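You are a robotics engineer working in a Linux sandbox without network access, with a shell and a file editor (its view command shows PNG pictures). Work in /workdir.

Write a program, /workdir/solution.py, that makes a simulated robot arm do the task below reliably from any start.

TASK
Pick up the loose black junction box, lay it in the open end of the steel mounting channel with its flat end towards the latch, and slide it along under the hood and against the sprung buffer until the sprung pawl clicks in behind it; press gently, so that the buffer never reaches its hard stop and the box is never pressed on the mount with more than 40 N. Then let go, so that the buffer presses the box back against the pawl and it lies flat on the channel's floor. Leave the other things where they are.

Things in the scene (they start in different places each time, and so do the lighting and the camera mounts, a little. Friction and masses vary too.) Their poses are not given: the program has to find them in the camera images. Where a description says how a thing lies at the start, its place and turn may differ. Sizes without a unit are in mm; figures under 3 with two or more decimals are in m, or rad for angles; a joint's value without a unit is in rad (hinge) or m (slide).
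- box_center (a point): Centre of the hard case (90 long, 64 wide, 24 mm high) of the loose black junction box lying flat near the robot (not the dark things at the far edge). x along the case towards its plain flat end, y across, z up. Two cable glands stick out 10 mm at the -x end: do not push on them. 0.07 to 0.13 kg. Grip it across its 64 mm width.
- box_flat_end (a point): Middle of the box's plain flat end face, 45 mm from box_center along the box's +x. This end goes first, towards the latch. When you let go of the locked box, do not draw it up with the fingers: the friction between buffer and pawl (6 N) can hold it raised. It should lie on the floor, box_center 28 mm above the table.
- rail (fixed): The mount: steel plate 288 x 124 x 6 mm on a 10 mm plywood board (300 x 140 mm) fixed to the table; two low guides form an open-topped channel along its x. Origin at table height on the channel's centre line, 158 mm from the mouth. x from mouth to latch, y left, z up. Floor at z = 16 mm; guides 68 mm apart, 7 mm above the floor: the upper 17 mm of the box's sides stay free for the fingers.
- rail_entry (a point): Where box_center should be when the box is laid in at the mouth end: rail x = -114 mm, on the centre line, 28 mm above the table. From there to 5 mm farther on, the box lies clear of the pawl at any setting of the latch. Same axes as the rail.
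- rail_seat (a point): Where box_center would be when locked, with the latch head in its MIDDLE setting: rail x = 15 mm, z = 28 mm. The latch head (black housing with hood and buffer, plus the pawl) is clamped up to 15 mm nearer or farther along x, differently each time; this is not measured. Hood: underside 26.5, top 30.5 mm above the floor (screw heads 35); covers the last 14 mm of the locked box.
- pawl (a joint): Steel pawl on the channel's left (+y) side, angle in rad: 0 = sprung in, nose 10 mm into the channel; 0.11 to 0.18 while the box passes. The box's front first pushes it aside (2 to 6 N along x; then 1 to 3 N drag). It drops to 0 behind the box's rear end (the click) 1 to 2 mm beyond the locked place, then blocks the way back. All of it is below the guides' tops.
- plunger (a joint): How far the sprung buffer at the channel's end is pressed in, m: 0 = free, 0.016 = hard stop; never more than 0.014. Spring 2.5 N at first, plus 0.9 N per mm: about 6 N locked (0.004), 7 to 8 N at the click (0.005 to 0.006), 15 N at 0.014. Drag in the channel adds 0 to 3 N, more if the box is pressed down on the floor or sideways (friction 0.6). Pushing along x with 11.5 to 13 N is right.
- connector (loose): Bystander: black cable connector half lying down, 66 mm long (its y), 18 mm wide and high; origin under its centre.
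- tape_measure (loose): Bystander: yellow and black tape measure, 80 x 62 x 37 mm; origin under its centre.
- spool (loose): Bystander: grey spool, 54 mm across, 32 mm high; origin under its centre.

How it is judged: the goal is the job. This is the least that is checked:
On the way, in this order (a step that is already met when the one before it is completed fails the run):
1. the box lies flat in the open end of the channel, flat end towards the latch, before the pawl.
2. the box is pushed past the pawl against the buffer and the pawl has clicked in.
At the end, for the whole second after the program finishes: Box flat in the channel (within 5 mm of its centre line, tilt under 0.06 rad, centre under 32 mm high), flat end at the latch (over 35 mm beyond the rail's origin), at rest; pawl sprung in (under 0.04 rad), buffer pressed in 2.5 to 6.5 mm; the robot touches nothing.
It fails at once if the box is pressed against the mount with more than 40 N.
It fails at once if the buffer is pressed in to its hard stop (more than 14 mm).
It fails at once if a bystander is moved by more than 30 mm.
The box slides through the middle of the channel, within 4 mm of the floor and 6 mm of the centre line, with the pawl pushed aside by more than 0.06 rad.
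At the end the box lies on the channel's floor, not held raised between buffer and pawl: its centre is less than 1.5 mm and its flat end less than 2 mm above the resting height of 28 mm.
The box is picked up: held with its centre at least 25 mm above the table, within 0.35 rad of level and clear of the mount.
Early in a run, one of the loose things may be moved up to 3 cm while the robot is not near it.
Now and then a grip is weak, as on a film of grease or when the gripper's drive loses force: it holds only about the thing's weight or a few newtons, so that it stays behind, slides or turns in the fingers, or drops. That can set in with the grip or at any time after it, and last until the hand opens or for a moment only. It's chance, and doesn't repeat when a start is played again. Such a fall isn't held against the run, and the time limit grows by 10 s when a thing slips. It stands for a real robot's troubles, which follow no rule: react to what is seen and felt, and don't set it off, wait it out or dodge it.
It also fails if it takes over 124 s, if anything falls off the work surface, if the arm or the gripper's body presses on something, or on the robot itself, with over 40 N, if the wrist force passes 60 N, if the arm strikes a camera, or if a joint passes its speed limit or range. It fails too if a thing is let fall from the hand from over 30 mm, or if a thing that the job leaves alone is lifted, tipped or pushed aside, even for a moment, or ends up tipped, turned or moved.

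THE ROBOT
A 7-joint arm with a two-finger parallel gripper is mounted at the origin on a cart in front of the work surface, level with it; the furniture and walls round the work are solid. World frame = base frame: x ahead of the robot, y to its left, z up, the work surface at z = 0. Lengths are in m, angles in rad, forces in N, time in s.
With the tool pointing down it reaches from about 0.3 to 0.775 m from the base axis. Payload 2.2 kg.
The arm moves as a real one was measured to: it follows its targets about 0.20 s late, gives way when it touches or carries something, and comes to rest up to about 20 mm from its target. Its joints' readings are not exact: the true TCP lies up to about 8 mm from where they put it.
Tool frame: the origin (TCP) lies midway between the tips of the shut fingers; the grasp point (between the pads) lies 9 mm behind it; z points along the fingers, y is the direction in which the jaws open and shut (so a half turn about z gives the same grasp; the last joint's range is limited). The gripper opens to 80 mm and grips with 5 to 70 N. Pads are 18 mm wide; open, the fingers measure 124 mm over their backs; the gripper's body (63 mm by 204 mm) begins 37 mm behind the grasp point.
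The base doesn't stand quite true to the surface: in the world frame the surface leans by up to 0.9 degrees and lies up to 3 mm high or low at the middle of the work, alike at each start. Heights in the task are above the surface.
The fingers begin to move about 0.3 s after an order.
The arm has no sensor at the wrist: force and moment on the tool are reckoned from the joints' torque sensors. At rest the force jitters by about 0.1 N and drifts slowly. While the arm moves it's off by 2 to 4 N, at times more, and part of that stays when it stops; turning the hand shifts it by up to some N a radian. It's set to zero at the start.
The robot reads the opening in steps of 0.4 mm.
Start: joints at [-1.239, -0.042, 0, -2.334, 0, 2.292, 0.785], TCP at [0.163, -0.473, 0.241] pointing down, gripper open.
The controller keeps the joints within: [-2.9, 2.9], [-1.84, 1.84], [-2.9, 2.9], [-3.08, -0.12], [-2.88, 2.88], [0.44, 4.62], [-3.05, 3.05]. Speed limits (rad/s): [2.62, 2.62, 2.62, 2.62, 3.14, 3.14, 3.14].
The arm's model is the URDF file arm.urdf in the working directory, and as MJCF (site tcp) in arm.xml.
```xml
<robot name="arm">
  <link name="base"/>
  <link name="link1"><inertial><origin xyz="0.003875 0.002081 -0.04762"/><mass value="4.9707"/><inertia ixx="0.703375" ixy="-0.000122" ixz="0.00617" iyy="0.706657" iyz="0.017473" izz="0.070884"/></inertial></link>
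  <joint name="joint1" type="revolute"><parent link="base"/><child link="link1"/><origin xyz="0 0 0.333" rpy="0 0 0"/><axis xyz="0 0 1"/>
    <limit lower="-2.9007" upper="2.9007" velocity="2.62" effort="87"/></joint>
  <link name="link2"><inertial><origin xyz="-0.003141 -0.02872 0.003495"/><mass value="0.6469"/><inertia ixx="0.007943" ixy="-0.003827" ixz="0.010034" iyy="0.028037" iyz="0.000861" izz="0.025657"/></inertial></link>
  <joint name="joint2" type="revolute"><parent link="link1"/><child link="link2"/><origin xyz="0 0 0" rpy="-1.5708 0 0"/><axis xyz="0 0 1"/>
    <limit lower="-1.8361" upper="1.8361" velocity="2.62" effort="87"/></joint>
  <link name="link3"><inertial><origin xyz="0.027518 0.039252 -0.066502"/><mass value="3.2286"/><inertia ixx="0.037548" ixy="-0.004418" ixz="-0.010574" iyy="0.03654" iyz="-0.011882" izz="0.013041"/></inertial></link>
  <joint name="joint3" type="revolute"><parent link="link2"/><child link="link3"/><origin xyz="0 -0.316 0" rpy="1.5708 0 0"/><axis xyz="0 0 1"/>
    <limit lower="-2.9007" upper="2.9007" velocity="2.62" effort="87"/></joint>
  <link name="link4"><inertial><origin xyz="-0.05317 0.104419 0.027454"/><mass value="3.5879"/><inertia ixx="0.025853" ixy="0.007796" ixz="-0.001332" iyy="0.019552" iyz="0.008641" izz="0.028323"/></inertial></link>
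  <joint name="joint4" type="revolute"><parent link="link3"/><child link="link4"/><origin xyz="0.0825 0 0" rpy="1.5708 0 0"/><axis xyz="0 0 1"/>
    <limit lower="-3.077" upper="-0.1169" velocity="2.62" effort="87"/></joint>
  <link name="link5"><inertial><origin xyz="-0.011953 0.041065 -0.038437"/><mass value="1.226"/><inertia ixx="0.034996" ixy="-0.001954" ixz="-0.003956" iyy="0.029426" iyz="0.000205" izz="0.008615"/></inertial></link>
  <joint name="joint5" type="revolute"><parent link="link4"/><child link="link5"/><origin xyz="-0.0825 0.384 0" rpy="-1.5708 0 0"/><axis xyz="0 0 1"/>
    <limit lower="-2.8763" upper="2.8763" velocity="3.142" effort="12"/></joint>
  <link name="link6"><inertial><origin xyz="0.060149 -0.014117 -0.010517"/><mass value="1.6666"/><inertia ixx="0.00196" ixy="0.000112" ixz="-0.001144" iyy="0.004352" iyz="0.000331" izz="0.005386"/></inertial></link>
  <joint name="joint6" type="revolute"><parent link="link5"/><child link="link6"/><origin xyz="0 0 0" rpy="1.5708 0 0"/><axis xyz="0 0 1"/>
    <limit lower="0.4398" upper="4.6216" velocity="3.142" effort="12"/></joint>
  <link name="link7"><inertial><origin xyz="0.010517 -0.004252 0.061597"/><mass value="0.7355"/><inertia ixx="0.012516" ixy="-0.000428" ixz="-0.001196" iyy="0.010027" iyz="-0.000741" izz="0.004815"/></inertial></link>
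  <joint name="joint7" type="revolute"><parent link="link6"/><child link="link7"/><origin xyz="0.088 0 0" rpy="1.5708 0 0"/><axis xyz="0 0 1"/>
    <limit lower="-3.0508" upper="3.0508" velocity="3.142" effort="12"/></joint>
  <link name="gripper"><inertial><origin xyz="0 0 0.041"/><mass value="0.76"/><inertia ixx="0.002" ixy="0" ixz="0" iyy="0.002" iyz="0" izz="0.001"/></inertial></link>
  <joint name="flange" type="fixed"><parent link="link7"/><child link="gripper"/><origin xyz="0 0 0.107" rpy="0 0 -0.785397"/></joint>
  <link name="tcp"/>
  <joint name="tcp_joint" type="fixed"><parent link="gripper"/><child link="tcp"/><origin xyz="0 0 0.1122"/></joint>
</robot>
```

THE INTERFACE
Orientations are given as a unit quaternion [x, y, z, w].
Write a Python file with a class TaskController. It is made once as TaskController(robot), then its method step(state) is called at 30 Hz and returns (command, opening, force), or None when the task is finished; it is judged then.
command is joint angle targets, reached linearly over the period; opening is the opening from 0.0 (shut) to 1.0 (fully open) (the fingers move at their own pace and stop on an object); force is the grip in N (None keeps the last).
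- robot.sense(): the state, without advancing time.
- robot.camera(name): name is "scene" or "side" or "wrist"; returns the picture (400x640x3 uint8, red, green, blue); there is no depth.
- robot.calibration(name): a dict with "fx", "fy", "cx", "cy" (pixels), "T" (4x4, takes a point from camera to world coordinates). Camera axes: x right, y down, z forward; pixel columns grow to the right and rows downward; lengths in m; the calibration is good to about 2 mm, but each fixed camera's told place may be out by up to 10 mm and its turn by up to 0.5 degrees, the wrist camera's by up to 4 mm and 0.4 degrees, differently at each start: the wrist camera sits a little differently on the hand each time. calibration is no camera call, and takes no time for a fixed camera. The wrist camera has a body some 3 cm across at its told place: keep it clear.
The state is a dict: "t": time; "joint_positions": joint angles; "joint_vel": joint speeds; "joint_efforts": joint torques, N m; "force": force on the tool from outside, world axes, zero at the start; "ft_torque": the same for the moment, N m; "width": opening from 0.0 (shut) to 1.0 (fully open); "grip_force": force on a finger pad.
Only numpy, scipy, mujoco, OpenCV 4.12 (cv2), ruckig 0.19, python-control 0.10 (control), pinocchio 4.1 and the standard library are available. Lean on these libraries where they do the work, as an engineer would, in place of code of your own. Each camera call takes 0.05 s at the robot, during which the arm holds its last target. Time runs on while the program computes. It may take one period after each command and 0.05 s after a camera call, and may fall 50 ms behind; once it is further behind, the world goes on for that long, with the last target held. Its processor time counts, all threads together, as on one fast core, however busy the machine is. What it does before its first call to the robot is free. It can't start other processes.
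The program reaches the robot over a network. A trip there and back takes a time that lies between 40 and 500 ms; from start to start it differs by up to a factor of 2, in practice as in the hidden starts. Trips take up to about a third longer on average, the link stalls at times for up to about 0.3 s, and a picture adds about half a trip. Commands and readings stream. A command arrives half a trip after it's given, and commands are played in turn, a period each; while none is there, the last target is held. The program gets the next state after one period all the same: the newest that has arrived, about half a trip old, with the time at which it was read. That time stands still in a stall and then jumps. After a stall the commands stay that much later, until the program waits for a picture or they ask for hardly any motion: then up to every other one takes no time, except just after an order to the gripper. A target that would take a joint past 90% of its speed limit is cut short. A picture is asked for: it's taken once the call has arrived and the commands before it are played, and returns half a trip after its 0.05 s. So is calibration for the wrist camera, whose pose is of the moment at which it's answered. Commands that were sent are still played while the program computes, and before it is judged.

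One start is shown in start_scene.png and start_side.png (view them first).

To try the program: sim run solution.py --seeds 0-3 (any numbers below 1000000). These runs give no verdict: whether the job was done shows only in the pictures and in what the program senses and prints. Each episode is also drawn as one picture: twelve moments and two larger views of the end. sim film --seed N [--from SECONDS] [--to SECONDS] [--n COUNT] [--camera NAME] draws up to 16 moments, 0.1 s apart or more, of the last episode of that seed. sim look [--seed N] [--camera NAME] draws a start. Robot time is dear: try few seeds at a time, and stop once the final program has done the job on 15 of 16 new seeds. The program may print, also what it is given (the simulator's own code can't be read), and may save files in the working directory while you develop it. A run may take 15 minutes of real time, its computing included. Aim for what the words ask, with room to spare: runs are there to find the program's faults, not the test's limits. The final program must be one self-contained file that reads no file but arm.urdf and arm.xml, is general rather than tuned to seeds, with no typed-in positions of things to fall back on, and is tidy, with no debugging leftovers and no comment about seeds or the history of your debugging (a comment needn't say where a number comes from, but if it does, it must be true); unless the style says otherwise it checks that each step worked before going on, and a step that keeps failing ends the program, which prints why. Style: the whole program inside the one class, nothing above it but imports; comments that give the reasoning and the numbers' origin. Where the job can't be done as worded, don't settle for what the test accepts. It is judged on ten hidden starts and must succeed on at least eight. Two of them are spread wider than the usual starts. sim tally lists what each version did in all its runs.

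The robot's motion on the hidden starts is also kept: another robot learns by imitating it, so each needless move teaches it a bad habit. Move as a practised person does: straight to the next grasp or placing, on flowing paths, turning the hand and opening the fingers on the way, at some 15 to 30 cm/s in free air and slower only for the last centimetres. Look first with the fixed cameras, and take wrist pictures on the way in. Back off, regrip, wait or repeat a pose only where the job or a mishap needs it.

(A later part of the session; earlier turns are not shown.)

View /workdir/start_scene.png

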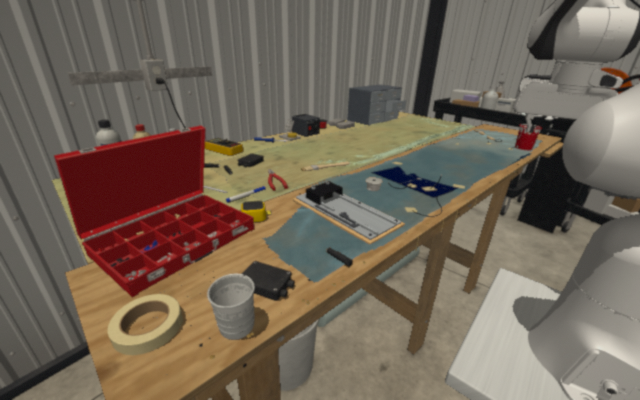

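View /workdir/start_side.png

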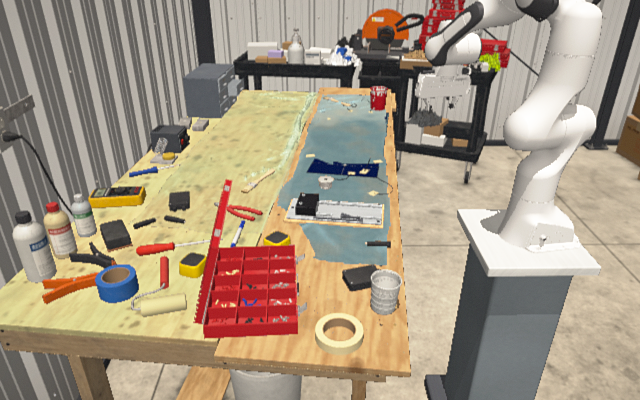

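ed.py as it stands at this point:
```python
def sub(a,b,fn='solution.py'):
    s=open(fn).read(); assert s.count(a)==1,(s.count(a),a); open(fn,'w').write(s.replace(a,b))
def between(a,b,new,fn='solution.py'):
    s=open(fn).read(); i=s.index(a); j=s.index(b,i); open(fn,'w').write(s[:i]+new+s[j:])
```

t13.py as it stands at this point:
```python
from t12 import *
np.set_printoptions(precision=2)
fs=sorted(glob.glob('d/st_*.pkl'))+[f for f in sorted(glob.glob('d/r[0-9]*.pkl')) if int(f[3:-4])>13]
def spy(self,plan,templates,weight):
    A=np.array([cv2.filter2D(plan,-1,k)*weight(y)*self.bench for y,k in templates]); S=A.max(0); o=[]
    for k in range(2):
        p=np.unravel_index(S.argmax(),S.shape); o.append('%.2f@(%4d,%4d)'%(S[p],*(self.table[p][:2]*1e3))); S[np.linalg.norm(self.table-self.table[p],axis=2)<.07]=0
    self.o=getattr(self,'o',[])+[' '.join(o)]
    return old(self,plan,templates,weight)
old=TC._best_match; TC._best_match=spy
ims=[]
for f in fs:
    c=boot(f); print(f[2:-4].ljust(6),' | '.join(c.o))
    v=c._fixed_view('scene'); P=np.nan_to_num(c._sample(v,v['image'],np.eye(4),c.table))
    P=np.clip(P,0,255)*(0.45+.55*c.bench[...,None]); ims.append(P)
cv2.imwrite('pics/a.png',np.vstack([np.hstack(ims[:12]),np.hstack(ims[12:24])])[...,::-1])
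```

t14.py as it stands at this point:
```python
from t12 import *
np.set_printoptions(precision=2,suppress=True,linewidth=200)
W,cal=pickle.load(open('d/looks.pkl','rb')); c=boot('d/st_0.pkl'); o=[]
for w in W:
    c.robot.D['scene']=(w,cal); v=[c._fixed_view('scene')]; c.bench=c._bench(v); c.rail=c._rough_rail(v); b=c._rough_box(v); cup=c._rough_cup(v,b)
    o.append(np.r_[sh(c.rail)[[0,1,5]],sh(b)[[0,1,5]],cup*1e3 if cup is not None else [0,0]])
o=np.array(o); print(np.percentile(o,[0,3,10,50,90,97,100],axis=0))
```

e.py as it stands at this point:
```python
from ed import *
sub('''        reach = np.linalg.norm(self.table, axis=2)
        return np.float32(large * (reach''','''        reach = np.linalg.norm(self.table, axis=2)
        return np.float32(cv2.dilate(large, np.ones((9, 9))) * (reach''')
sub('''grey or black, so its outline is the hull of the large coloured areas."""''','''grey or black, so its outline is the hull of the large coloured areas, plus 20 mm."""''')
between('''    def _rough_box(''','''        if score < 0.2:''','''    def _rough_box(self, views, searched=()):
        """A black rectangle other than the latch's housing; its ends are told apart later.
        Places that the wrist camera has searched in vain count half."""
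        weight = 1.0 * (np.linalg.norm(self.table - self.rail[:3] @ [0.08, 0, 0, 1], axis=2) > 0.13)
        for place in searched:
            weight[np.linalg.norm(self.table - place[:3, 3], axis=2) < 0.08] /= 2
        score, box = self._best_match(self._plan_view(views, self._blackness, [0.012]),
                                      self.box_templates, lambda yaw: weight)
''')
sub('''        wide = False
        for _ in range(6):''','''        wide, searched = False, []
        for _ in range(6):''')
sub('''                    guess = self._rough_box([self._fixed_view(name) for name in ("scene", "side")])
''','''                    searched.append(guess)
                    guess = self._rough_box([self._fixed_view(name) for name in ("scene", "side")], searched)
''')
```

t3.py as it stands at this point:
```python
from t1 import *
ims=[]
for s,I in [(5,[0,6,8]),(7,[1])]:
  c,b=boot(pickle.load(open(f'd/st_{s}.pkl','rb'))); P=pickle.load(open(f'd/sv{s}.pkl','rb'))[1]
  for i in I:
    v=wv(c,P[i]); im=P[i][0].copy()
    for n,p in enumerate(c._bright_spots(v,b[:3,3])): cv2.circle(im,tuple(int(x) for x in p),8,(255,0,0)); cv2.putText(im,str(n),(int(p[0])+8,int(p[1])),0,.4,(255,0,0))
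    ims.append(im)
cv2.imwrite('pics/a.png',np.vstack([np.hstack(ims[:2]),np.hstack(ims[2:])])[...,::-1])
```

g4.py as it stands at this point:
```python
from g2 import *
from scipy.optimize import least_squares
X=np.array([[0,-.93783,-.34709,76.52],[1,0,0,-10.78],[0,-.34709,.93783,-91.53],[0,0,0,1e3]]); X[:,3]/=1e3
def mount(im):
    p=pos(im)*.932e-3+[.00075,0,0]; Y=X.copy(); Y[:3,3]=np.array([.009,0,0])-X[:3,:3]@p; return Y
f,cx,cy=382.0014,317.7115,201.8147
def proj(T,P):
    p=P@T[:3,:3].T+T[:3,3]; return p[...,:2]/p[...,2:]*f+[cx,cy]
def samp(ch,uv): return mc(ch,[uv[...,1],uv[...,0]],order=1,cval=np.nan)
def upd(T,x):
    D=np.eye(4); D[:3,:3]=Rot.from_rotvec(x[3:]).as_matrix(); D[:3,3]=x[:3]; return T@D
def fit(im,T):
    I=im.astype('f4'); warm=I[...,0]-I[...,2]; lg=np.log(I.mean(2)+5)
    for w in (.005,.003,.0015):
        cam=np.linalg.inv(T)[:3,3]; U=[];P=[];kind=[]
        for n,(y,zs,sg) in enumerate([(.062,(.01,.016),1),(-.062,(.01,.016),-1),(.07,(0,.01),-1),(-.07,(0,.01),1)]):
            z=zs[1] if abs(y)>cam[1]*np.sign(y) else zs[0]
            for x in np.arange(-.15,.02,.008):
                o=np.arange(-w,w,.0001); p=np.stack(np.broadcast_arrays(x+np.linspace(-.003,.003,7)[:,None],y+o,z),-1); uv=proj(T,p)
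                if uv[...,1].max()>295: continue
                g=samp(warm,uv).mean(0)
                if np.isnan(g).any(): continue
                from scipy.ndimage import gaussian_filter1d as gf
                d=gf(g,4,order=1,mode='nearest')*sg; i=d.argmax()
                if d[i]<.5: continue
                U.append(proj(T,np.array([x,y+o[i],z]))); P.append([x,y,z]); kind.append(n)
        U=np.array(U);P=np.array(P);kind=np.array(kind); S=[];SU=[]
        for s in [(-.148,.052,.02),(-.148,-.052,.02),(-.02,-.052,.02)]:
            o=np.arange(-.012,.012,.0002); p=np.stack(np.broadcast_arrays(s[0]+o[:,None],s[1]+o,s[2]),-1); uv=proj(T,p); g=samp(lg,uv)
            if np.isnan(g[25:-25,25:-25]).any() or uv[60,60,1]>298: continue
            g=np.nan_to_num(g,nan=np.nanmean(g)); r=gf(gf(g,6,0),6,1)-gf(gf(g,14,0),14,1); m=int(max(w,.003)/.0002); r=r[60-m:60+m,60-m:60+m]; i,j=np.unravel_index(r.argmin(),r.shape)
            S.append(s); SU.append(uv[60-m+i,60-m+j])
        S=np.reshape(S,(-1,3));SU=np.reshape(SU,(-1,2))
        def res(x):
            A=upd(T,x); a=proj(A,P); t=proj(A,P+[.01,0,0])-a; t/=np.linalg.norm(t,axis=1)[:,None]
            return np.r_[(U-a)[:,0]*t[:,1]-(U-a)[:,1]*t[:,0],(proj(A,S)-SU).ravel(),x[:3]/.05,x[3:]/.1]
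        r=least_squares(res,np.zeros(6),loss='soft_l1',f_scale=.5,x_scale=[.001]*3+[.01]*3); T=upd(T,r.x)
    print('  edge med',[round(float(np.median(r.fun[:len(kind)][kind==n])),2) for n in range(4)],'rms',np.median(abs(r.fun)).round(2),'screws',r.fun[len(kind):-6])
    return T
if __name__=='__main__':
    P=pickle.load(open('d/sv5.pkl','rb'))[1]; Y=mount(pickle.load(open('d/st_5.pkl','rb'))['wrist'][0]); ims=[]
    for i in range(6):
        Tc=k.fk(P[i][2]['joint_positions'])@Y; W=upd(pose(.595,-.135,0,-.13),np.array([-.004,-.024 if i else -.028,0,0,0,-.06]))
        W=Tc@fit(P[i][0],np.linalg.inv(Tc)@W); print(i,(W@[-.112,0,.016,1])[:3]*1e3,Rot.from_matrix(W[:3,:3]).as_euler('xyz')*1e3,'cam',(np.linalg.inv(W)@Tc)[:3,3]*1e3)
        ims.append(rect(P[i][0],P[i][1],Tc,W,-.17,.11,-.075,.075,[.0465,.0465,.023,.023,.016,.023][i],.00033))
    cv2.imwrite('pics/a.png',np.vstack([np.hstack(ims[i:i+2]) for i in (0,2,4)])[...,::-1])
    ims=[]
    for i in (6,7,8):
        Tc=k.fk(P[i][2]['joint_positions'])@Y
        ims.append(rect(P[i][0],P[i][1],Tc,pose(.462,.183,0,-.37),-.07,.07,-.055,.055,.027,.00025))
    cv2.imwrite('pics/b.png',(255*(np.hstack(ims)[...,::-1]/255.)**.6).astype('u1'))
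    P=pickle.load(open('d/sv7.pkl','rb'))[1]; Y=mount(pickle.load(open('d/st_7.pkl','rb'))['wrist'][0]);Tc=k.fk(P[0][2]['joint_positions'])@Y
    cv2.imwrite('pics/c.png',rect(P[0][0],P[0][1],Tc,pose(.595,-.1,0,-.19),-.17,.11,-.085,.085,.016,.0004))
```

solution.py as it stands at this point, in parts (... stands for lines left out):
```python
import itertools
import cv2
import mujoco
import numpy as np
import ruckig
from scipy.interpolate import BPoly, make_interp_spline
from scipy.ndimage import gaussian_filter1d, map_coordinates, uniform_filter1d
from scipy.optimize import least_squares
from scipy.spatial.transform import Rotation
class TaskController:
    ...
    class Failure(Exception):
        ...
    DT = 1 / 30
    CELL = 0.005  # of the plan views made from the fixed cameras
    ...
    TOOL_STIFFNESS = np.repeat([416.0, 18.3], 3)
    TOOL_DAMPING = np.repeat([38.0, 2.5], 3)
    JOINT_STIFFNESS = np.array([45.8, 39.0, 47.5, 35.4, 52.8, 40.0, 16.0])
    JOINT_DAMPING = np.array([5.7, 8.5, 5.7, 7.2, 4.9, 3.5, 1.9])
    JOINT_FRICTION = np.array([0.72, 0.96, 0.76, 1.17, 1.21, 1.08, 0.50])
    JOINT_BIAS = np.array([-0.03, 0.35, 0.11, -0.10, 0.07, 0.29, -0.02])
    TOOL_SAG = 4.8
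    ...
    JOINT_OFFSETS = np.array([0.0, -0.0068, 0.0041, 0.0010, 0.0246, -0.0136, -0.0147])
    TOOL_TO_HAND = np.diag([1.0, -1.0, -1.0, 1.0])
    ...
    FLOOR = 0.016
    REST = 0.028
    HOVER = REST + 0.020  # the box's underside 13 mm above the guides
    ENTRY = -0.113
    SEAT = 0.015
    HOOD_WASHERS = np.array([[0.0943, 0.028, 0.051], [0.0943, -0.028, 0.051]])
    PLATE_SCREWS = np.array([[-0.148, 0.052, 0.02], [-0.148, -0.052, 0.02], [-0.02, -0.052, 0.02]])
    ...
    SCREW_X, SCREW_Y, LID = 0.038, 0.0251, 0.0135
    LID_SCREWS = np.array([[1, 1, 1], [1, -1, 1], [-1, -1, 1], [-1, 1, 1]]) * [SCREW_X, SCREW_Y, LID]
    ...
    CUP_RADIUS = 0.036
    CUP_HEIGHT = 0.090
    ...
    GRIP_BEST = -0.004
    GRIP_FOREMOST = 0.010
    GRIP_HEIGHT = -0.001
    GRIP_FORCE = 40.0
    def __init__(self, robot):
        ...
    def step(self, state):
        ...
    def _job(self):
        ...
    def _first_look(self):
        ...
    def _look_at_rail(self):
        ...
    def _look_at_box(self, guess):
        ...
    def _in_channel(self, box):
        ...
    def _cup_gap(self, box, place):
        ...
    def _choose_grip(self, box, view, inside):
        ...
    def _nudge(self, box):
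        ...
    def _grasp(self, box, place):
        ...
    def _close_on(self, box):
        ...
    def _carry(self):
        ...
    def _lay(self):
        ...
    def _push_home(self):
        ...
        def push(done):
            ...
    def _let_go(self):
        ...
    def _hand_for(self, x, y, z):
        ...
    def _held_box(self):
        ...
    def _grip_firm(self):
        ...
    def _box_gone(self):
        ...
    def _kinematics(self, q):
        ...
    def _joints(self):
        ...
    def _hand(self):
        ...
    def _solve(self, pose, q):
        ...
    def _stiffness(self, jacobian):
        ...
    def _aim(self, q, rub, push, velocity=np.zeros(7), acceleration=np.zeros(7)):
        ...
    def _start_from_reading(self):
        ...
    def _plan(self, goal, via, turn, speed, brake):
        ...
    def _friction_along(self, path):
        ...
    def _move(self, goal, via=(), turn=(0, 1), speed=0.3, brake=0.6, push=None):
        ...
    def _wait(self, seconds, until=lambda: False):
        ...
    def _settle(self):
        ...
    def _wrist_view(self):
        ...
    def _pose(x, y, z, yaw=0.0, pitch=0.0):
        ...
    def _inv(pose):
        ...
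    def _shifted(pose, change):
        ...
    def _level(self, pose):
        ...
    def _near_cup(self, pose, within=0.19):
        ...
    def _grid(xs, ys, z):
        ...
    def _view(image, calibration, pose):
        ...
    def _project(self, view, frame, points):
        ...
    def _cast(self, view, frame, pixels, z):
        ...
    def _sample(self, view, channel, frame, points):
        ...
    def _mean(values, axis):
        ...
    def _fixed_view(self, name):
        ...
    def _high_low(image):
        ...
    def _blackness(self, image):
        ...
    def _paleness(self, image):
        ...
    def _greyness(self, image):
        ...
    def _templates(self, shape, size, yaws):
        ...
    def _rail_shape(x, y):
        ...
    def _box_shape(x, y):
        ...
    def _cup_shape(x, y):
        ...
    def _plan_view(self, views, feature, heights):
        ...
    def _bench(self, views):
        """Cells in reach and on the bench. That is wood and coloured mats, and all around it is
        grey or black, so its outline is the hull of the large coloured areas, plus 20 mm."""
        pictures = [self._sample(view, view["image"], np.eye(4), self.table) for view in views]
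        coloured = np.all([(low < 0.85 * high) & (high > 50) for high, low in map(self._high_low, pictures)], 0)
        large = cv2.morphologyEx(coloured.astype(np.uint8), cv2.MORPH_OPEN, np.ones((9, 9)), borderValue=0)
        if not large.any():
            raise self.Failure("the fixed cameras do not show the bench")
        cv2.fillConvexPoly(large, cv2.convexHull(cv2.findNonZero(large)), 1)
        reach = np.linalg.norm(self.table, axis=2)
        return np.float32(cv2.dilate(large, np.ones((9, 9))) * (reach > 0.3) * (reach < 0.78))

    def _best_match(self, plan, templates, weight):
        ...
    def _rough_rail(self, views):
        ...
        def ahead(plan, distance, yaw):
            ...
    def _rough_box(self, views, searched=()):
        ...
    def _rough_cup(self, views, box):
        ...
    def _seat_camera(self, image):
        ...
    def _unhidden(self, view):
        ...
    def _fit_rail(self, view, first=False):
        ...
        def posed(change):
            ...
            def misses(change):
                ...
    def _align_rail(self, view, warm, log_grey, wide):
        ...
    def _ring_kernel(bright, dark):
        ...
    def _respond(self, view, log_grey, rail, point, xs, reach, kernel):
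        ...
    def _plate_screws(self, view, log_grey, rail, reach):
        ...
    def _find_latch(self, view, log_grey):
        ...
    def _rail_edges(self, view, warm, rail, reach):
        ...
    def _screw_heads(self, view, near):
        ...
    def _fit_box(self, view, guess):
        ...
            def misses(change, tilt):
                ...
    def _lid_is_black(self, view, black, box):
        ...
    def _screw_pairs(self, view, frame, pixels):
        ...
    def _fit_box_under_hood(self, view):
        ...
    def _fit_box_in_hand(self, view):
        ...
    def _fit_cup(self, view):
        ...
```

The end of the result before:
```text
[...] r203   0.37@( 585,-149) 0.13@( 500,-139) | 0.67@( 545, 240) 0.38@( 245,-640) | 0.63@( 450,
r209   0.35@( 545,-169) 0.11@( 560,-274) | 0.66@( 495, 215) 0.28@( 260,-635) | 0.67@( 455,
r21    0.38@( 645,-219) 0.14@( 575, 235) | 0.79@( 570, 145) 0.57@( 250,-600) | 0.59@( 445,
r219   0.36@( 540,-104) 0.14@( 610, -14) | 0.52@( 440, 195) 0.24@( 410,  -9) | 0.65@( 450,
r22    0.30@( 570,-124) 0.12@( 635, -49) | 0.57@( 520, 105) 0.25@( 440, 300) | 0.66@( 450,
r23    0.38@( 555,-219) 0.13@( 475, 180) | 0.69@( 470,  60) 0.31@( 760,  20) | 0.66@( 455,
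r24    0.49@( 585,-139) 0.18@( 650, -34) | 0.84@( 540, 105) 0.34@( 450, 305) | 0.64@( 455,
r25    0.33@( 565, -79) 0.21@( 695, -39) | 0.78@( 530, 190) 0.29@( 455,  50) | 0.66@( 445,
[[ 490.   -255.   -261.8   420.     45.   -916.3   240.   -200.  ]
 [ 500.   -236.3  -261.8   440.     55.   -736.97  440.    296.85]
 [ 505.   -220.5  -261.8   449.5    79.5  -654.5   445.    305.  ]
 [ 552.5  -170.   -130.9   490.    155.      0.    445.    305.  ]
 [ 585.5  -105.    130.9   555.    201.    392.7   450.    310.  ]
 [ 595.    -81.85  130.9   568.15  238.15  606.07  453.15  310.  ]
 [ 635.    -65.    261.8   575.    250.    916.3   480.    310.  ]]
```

```bash
cd /workdir && cat > e.py <<'E'
from ed import *
sub("cv2.dilate(large, np.ones((9, 9))) * (reach","large * (reach")
sub("large coloured areas, plus 20 mm.","large coloured areas.")
E
python e.py; python t13.py 2>&1 | cut -c1-130 | awk '{print}' | tail -24; python t14.py; sim run solution.py --seeds 219 | grep -v 'printed:'
```

```text
st_0   0.34@( 585,-204) 0.11@( 600,-274) | 0.62@( 515,  95) 0.28@( 715,  40) | 0.65@( 450, 310) 0.24@( 385,-254)
st_1   0.35@( 580, -84) 0.17@( 625,  10) | 0.89@( 515, 195) 0.32@( 435,  50) | 0.68@( 450, 315) 0.29@( 395,-204)
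st_10  0.23@( 550,-124) 0.09@( 625, -54) | 0.65@( 435, 135) 0.23@( 590,-429) | 0.66@( 450, 320) 0.28@( 505, 145)
st_11  0.38@( 640,-224) 0.12@( 630,-294) | 0.65@( 570,  65) 0.29@( 760,  20) | 0.63@( 465, 305) 0.19@( 400,-304)
st_12  0.42@( 625,-234) 0.14@( 570, 215) | 0.90@( 550, 110) 0.41@( 450, 300) | 0.62@( 455, 310) 0.26@( 400,-259)
st_13  0.44@( 545,-134) 0.22@( 630, -59) | 0.94@( 550, 115) 0.37@( 435,  15) | 0.67@( 450, 310) 0.24@( 385,-269)
st_2   0.39@( 600, -59) 0.14@( 655,   5) | 0.74@( 525, 200) 0.31@( 775,  40) | 0.59@( 460, 315) 0.17@( 435,-139)
st_3   0.35@( 550,-209) 0.11@( 520, 250) | 0.84@( 500, 150) 0.39@( 450, 305) | 0.68@( 450, 315) 0.25@( 555, 100)
st_4   0.39@( 655,-214) 0.11@( 715,-139) | 0.69@( 490, 125) 0.26@( 450, 305) | 0.68@( 455, 310) 0.19@( 755,  15)
st_5   0.49@( 575,-154) 0.15@( 645, -64) | 0.78@( 460, 185) 0.44@( 455, 305) | 0.44@( 460, 310) 0.17@( 465, -19)
st_6   0.41@( 575,-149) 0.15@( 715, -64) | 0.76@( 535,  85) 0.26@( 710,   5) | 0.69@( 455, 315) 0.32@( 510,-314)
st_7   0.37@( 570,-114) 0.18@( 705, -59) | 0.65@( 530, 230) 0.34@( 445, 315) | 0.66@( 455, 310) 0.13@( 540, 110)
st_8   0.31@( 565,-104) 0.15@( 625, -14) | 0.60@( 470, 120) 0.22@( 410,   5) | 0.65@( 450, 310) 0.33@( 530,-294)
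st_9   0.30@( 580, -89) 0.14@( 635,  10) | 0.66@( 445, 165) 0.28@( 450, 320) | 0.61@( 455, 310) 0.16@( 475,  10)
r20    0.43@( 630,-249) 0.16@( 535, 290) | 0.79@( 505, 175) 0.29@( 430,  30) | 0.66@( 460, 300) 0.23@( 540, 100)
r202   0.37@( 595,-234) 0.13@( 485,-259) | 0.86@( 540, 220) 0.31@( 765,  35) | 0.67@( 450, 315) 0.23@( 535, 120)
r203   0.37@( 585,-149) 0.13@( 500,-139) | 0.67@( 545, 240) 0.28@( 445,  65) | 0.63@( 450, 315) 0.28@( 550, 115)
r209   0.35@( 545,-169) 0.11@( 560,-274) | 0.66@( 495, 215) 0.28@( 730,  20) | 0.67@( 455, 310) 0.25@( 535, 115)
r21    0.38@( 645,-219) 0.14@( 575, 235) | 0.79@( 570, 145) 0.31@( 450, 310) | 0.59@( 445, 315) 0.29@( 385,-229)
r219   0.36@( 540,-104) 0.14@( 610, -14) | 0.52@( 440, 195) 0.24@( 410,  -9) | 0.65@( 450, 315) 0.15@( 750,  10)
r22    0.30@( 570,-124) 0.12@( 635, -49) | 0.57@( 520, 105) 0.25@( 440, 300) | 0.66@( 450, 315) 0.25@( 520,-279)
r23    0.38@( 555,-219) 0.13@( 475, 180) | 0.69@( 470,  60) 0.31@( 760,  20) | 0.66@( 455, 310) 0.24@( 540, 100)
r24    0.49@( 585,-139) 0.18@( 650, -34) | 0.84@( 540, 105) 0.34@( 450, 305) | 0.64@( 455, 315) 0.29@( 495,-309)
r25    0.33@( 565, -79) 0.21@( 695, -39) | 0.78@( 530, 190) 0.29@( 455,  50) | 0.66@( 445, 310) 0.22@( 385,-199)
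[[ 490.   -255.   -261.8   420.     45.   -916.3   440.    280.  ]
 [ 500.   -236.3  -261.8   440.     55.   -736.97  440.    296.85]
 [ 505.   -220.5  -261.8   449.5    79.5  -654.5   445.    305.  ]
 [ 552.5  -170.   -130.9   490.    155.      0.    445.    305.  ]
 [ 585.5  -105.    130.9   555.    201.    392.7   450.    310.  ]
 [ 595.    -81.85  130.9   568.15  238.15  606.07  461.3   310.  ]
 [ 635.    -65.    261.8   575.    250.    916.3   480.    310.  ]]
seed 219: ran (25.01 s, 0.18 s of it while the program computed)
  peaks (forces smoothed over 0.04 s; joint_speed as a share of its limit): {'wrist_N': 10.59, 'joint_speed': 0.27}
    Locked: the box lies -0.1 mm from its seat, +0.3 mm from its resting height.
seed 219 drawn, picture: /workdir/pics/film_67_219.png
1 run
```

```bash
cd /workdir && sim run solution.py --seeds 221-226 | grep -v 'printed:'
```

```text
seed 221: ran (22.45 s, 0.14 s of it while the program computed)
  peaks (forces smoothed over 0.04 s; joint_speed as a share of its limit): {'wrist_N': 10.43, 'joint_speed': 0.41}
    Locked: the box lies +0.1 mm from its seat, +0.7 mm from its resting height.
seed 222: ran (23.05 s, 0.33 s of it while the program computed)
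  peaks (forces smoothed over 0.04 s; joint_speed as a share of its limit): {'wrist_N': 10.58, 'joint_speed': 0.32}
    Locked: the box lies -0.1 mm from its seat, +0.4 mm from its resting height.
seed 223: ran (25.22 s, 0.19 s of it while the program computed)
  peaks (forces smoothed over 0.04 s; joint_speed as a share of its limit): {'wrist_N': 10.28, 'joint_speed': 0.35}
    Locked: the box lies +0.3 mm from its seat, +0.4 mm from its resting height.
seed 224: ran (22.45 s, 0.25 s of it while the program computed)
  peaks (forces smoothed over 0.04 s; joint_speed as a share of its limit): {'wrist_N': 10.71, 'joint_speed': 0.31}
    Locked: the box lies -0.0 mm from its seat, +0.6 mm from its resting height.
seed 225: ran (23.3 s, 0.25 s of it while the program computed)
  peaks (forces smoothed over 0.04 s; joint_speed as a share of its limit): {'wrist_N': 10.35, 'joint_speed': 0.32}
    Locked: the box lies -0.2 mm from its seat, +0.5 mm from its resting height.
seed 226: ran (23.34 s, 0.13 s of it while the program computed)
  peaks (forces smoothed over 0.04 s; joint_speed as a share of its limit): {'wrist_N': 10.76, 'joint_speed': 0.26}
    Locked: the box lies +0.3 mm from its seat, +0.3 mm from its resting height.
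seed 221 drawn, picture: /workdir/pics/film_73_221.png
seed 222 drawn, picture: /workdir/pics/film_73_222.png
seed 223 drawn, picture: /workdir/pics/film_73_223.png
seed 224 drawn, picture: /workdir/pics/film_73_224.png
seed 225 drawn, picture: /workdir/pics/film_73_225.png
seed 226 drawn, picture: /workdir/pics/film_73_226.png
6 run
```

```bash
cd /workdir && sim run solution.py --seeds 227-231 | grep -v 'printed:'
```

```text
seed 227: ran (31.16 s, 0.28 s of it while the program computed)
  peaks (forces smoothed over 0.04 s; joint_speed as a share of its limit): {'wrist_N': 10.28, 'joint_speed': 0.27}
    Going on at 19.2 s: the box slipped in the fingers; the box lies -139.7 mm from its seat, +0.5 mm from its resting height
    Locked: the box lies -0.0 mm from its seat, +0.3 mm from its resting height.
seed 228: ran (24.52 s, 0.34 s of it while the program computed)
  peaks (forces smoothed over 0.04 s; joint_speed as a share of its limit): {'wrist_N': 10.39, 'joint_speed': 0.43}
    Locked: the box lies -0.2 mm from its seat, +0.2 mm from its resting height.
seed 229: ran (23.78 s, 0.37 s of it while the program computed)
  peaks (forces smoothed over 0.04 s; joint_speed as a share of its limit): {'wrist_N': 10.41, 'joint_speed': 0.24}
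    Locked: the box lies +0.3 mm from its seat, +0.3 mm from its resting height.
seed 230: ran (24.34 s, 0.18 s of it while the program computed)
  peaks (forces smoothed over 0.04 s; joint_speed as a share of its limit): {'wrist_N': 10.73, 'joint_speed': 0.29}
    Locked: the box lies +0.4 mm from its seat, +0.4 mm from its resting height.
seed 231: ran (21.97 s, 0.22 s of it while the program computed)
  peaks (forces smoothed over 0.04 s; joint_speed as a share of its limit): {'wrist_N': 10.43, 'joint_speed': 0.25}
    Locked: the box lies +0.2 mm from its seat, +0.7 mm from its resting height.
seed 227 drawn, picture: /workdir/pics/film_78_227.png
seed 228 drawn, picture: /workdir/pics/film_78_228.png
seed 229 drawn, picture: /workdir/pics/film_78_229.png
seed 230 drawn, picture: /workdir/pics/film_78_230.png
seed 231 drawn, picture: /workdir/pics/film_78_231.png
5 run
```

```bash
cd /workdir && sim run solution.py --seeds 232-236 | grep -v 'printed:'; sim film --seed 227 --from 9.5 --to 18.5 --n 16 --camera wrist
```

```text
seed 232: ran (22.96 s, 0.34 s of it while the program computed)
  peaks (forces smoothed over 0.04 s; joint_speed as a share of its limit): {'wrist_N': 10.48, 'joint_speed': 0.25}
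    Locked: the box lies -0.0 mm from its seat, +0.5 mm from its resting height.
seed 233: ran (30.41 s, 0.43 s of it while the program computed)
  peaks (forces smoothed over 0.04 s; joint_speed as a share of its limit): {'wrist_N': 10.64, 'joint_speed': 0.48}
    Going on at 14.6 s: the box had to be pushed clear of the cup
    Locked: the box lies +0.1 mm from its seat, +0.4 mm from its resting height.
seed 234: ran (25.24 s, 0.4 s of it while the program computed)
  peaks (forces smoothed over 0.04 s; joint_speed as a share of its limit): {'wrist_N': 10.74, 'joint_speed': 0.25}
    Locked: the box lies +0.1 mm from its seat, +0.4 mm from its resting height.
seed 235: ran (21.97 s, 0.4 s of it while the program computed)
  peaks (forces smoothed over 0.04 s; joint_speed as a share of its limit): {'wrist_N': 10.42, 'joint_speed': 0.25}
    Locked: the box lies -0.0 mm from its seat, +0.5 mm from its resting height.
seed 236: ran (23.22 s, 0.29 s of it while the program computed)
  peaks (forces smoothed over 0.04 s; joint_speed as a share of its limit): {'wrist_N': 10.02, 'joint_speed': 0.37}
    Locked: the box lies -0.6 mm from its seat, +0.4 mm from its resting height.
seed 232 drawn, picture: /workdir/pics/film_83_232.png
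seed 233 drawn, picture: /workdir/pics/film_83_233.png
seed 234 drawn, picture: /workdir/pics/film_83_234.png
seed 235 drawn, picture: /workdir/pics/film_83_235.png
seed 236 drawn, picture: /workdir/pics/film_83_236.png
5 run
picture: /workdir/pics/part_3_227.png
```

```bash
cd /workdir && python - <<'E'
import cv2,numpy as np,glob
A=[];B=[]
for s in range(221,237):
    im=cv2.imread(glob.glob(f'pics/film_*_{s}.png')[0])
    w=im[675:1000,150:480].copy(); cv2.putText(w,str(s),(3,20),0,.6,(0,255,255),2); A.append(w)
    a,b=im[:225,:300],im[450:675,900:1200]
    d=np.abs(a.astype(int)-b).max(2)>35; o=b.copy(); o[d]=(255,0,255)
    o=cv2.resize(o[70:210,20:260],None,fx=1.8,fy=1.8); cv2.putText(o,str(s),(3,20),0,.6,(0,255,255),2); B.append(o)
g=lambda L:np.vstack([np.hstack(L[i:i+4]) for i in range(0,16,4)])
cv2.imwrite('pics/a.png',np.clip(g(A)*1.3,0,255).astype('u1')); cv2.imwrite('pics/b.png',g(B))
E
sim tally | tail -30
```

View /workdir/pics/a.png

View /workdir/pics/b.png

View /workdir/pics/part_3_227.png

```text
versions 1-9: 28 runs
version 10, dev.py: 6 runs, on seeds 20-25; peak wrist force 10 N, highest fall 0 mm, largest shift of a thing to be left alone 0 mm
version 11, dev.py: 4 runs, on seeds 0-1,8-9; peak wrist force 10 N, highest fall 22 mm, largest shift of a thing to be left alone 9 mm
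version 12, solution.py: 4 runs, on seeds 200-203; peak wrist force 11 N, highest fall 0 mm, largest shift of a thing to be left alone 0 mm
version 13, dev.py: 2 runs, on seeds 202-203; peak wrist force 11 N, highest fall 0 mm, largest shift of a thing to be left alone 0 mm
version 14, dev.py: 1 runs, on seeds 203; peak wrist force 2 N, highest fall 0 mm, largest shift of a thing to be left alone 0 mm
version 15, dev.py: 1 runs, on seeds 203; peak wrist force 10 N, highest fall 0 mm, largest shift of a thing to be left alone 0 mm
version 16, solution.py: 6 runs, on seeds 204-209; peak wrist force 11 N, highest fall 0 mm, largest shift of a thing to be left alone 0 mm
version 17, dev.py: 1 runs, on seeds 209; peak wrist force 2 N, highest fall 0 mm, largest shift of a thing to be left alone 0 mm
version 18, dev.py: 1 runs, on seeds 209; peak wrist force 10 N, highest fall 0 mm, largest shift of a thing to be left alone 0 mm
version 19, solution.py: 11 runs, on seeds 210-220; peak wrist force 11 N, highest fall 1 mm, largest shift of a thing to be left alone 0 mm
version 20, dev.py: 1 runs, on seeds 219; peak wrist force 0 N, highest fall 0 mm, largest shift of a thing to be left alone 0 mm
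version 21, solution.py as it stands: 17 runs, on seeds 219,221-236; peak wrist force 11 N, highest fall 0 mm, largest shift of a thing to be left alone 0 mm
```

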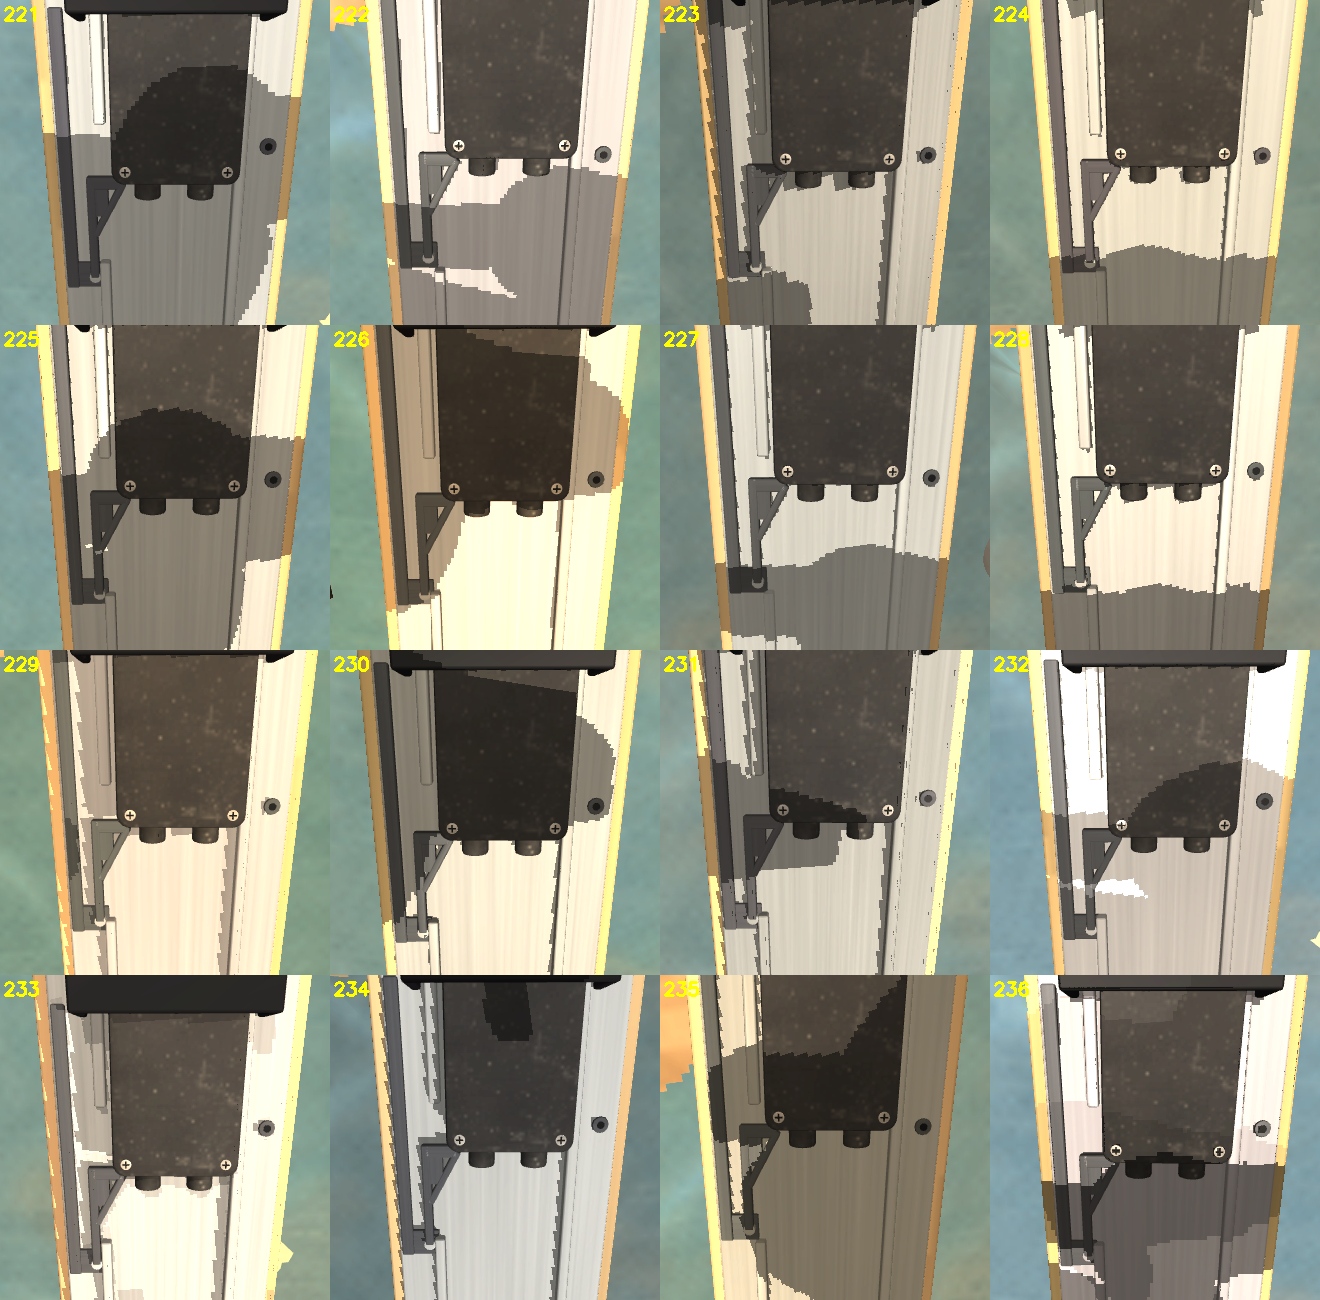

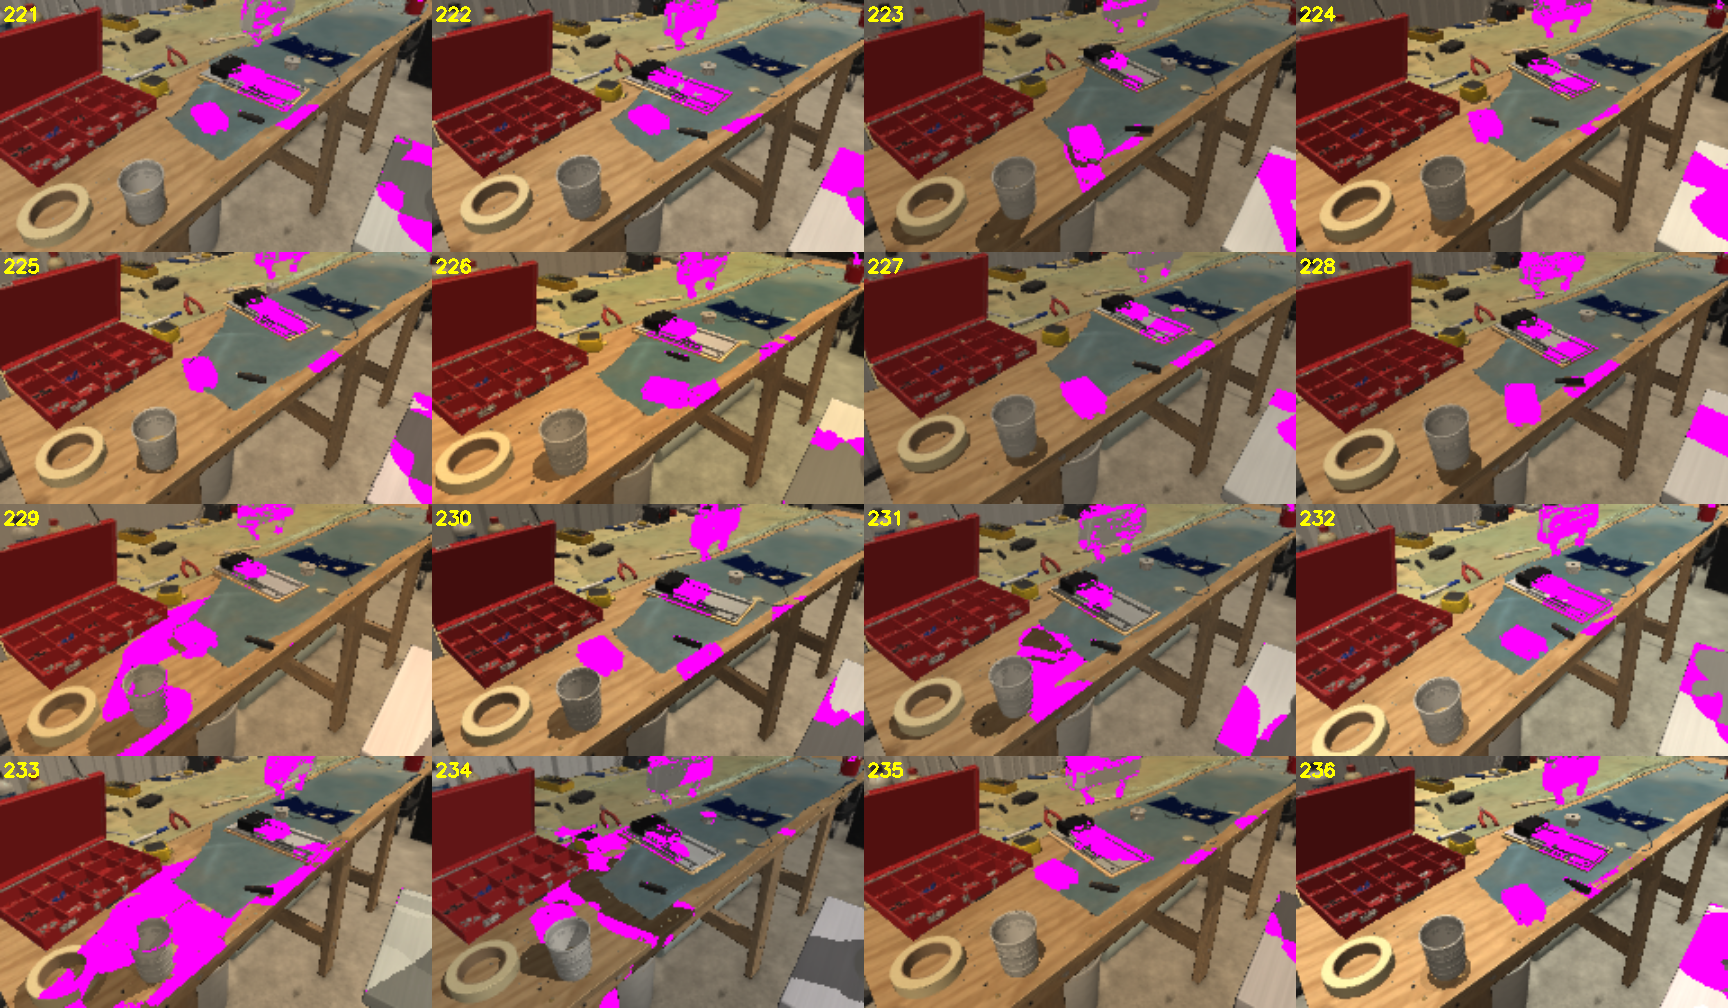

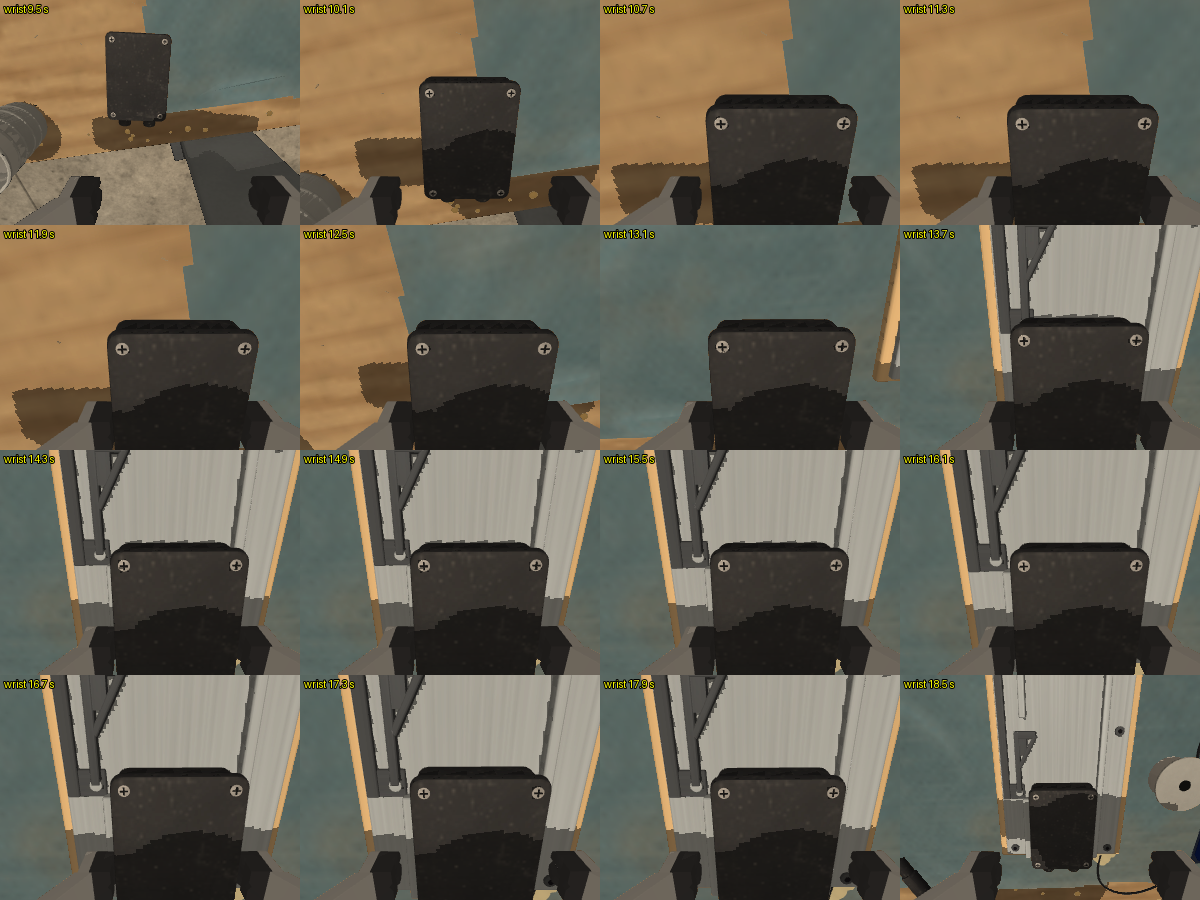

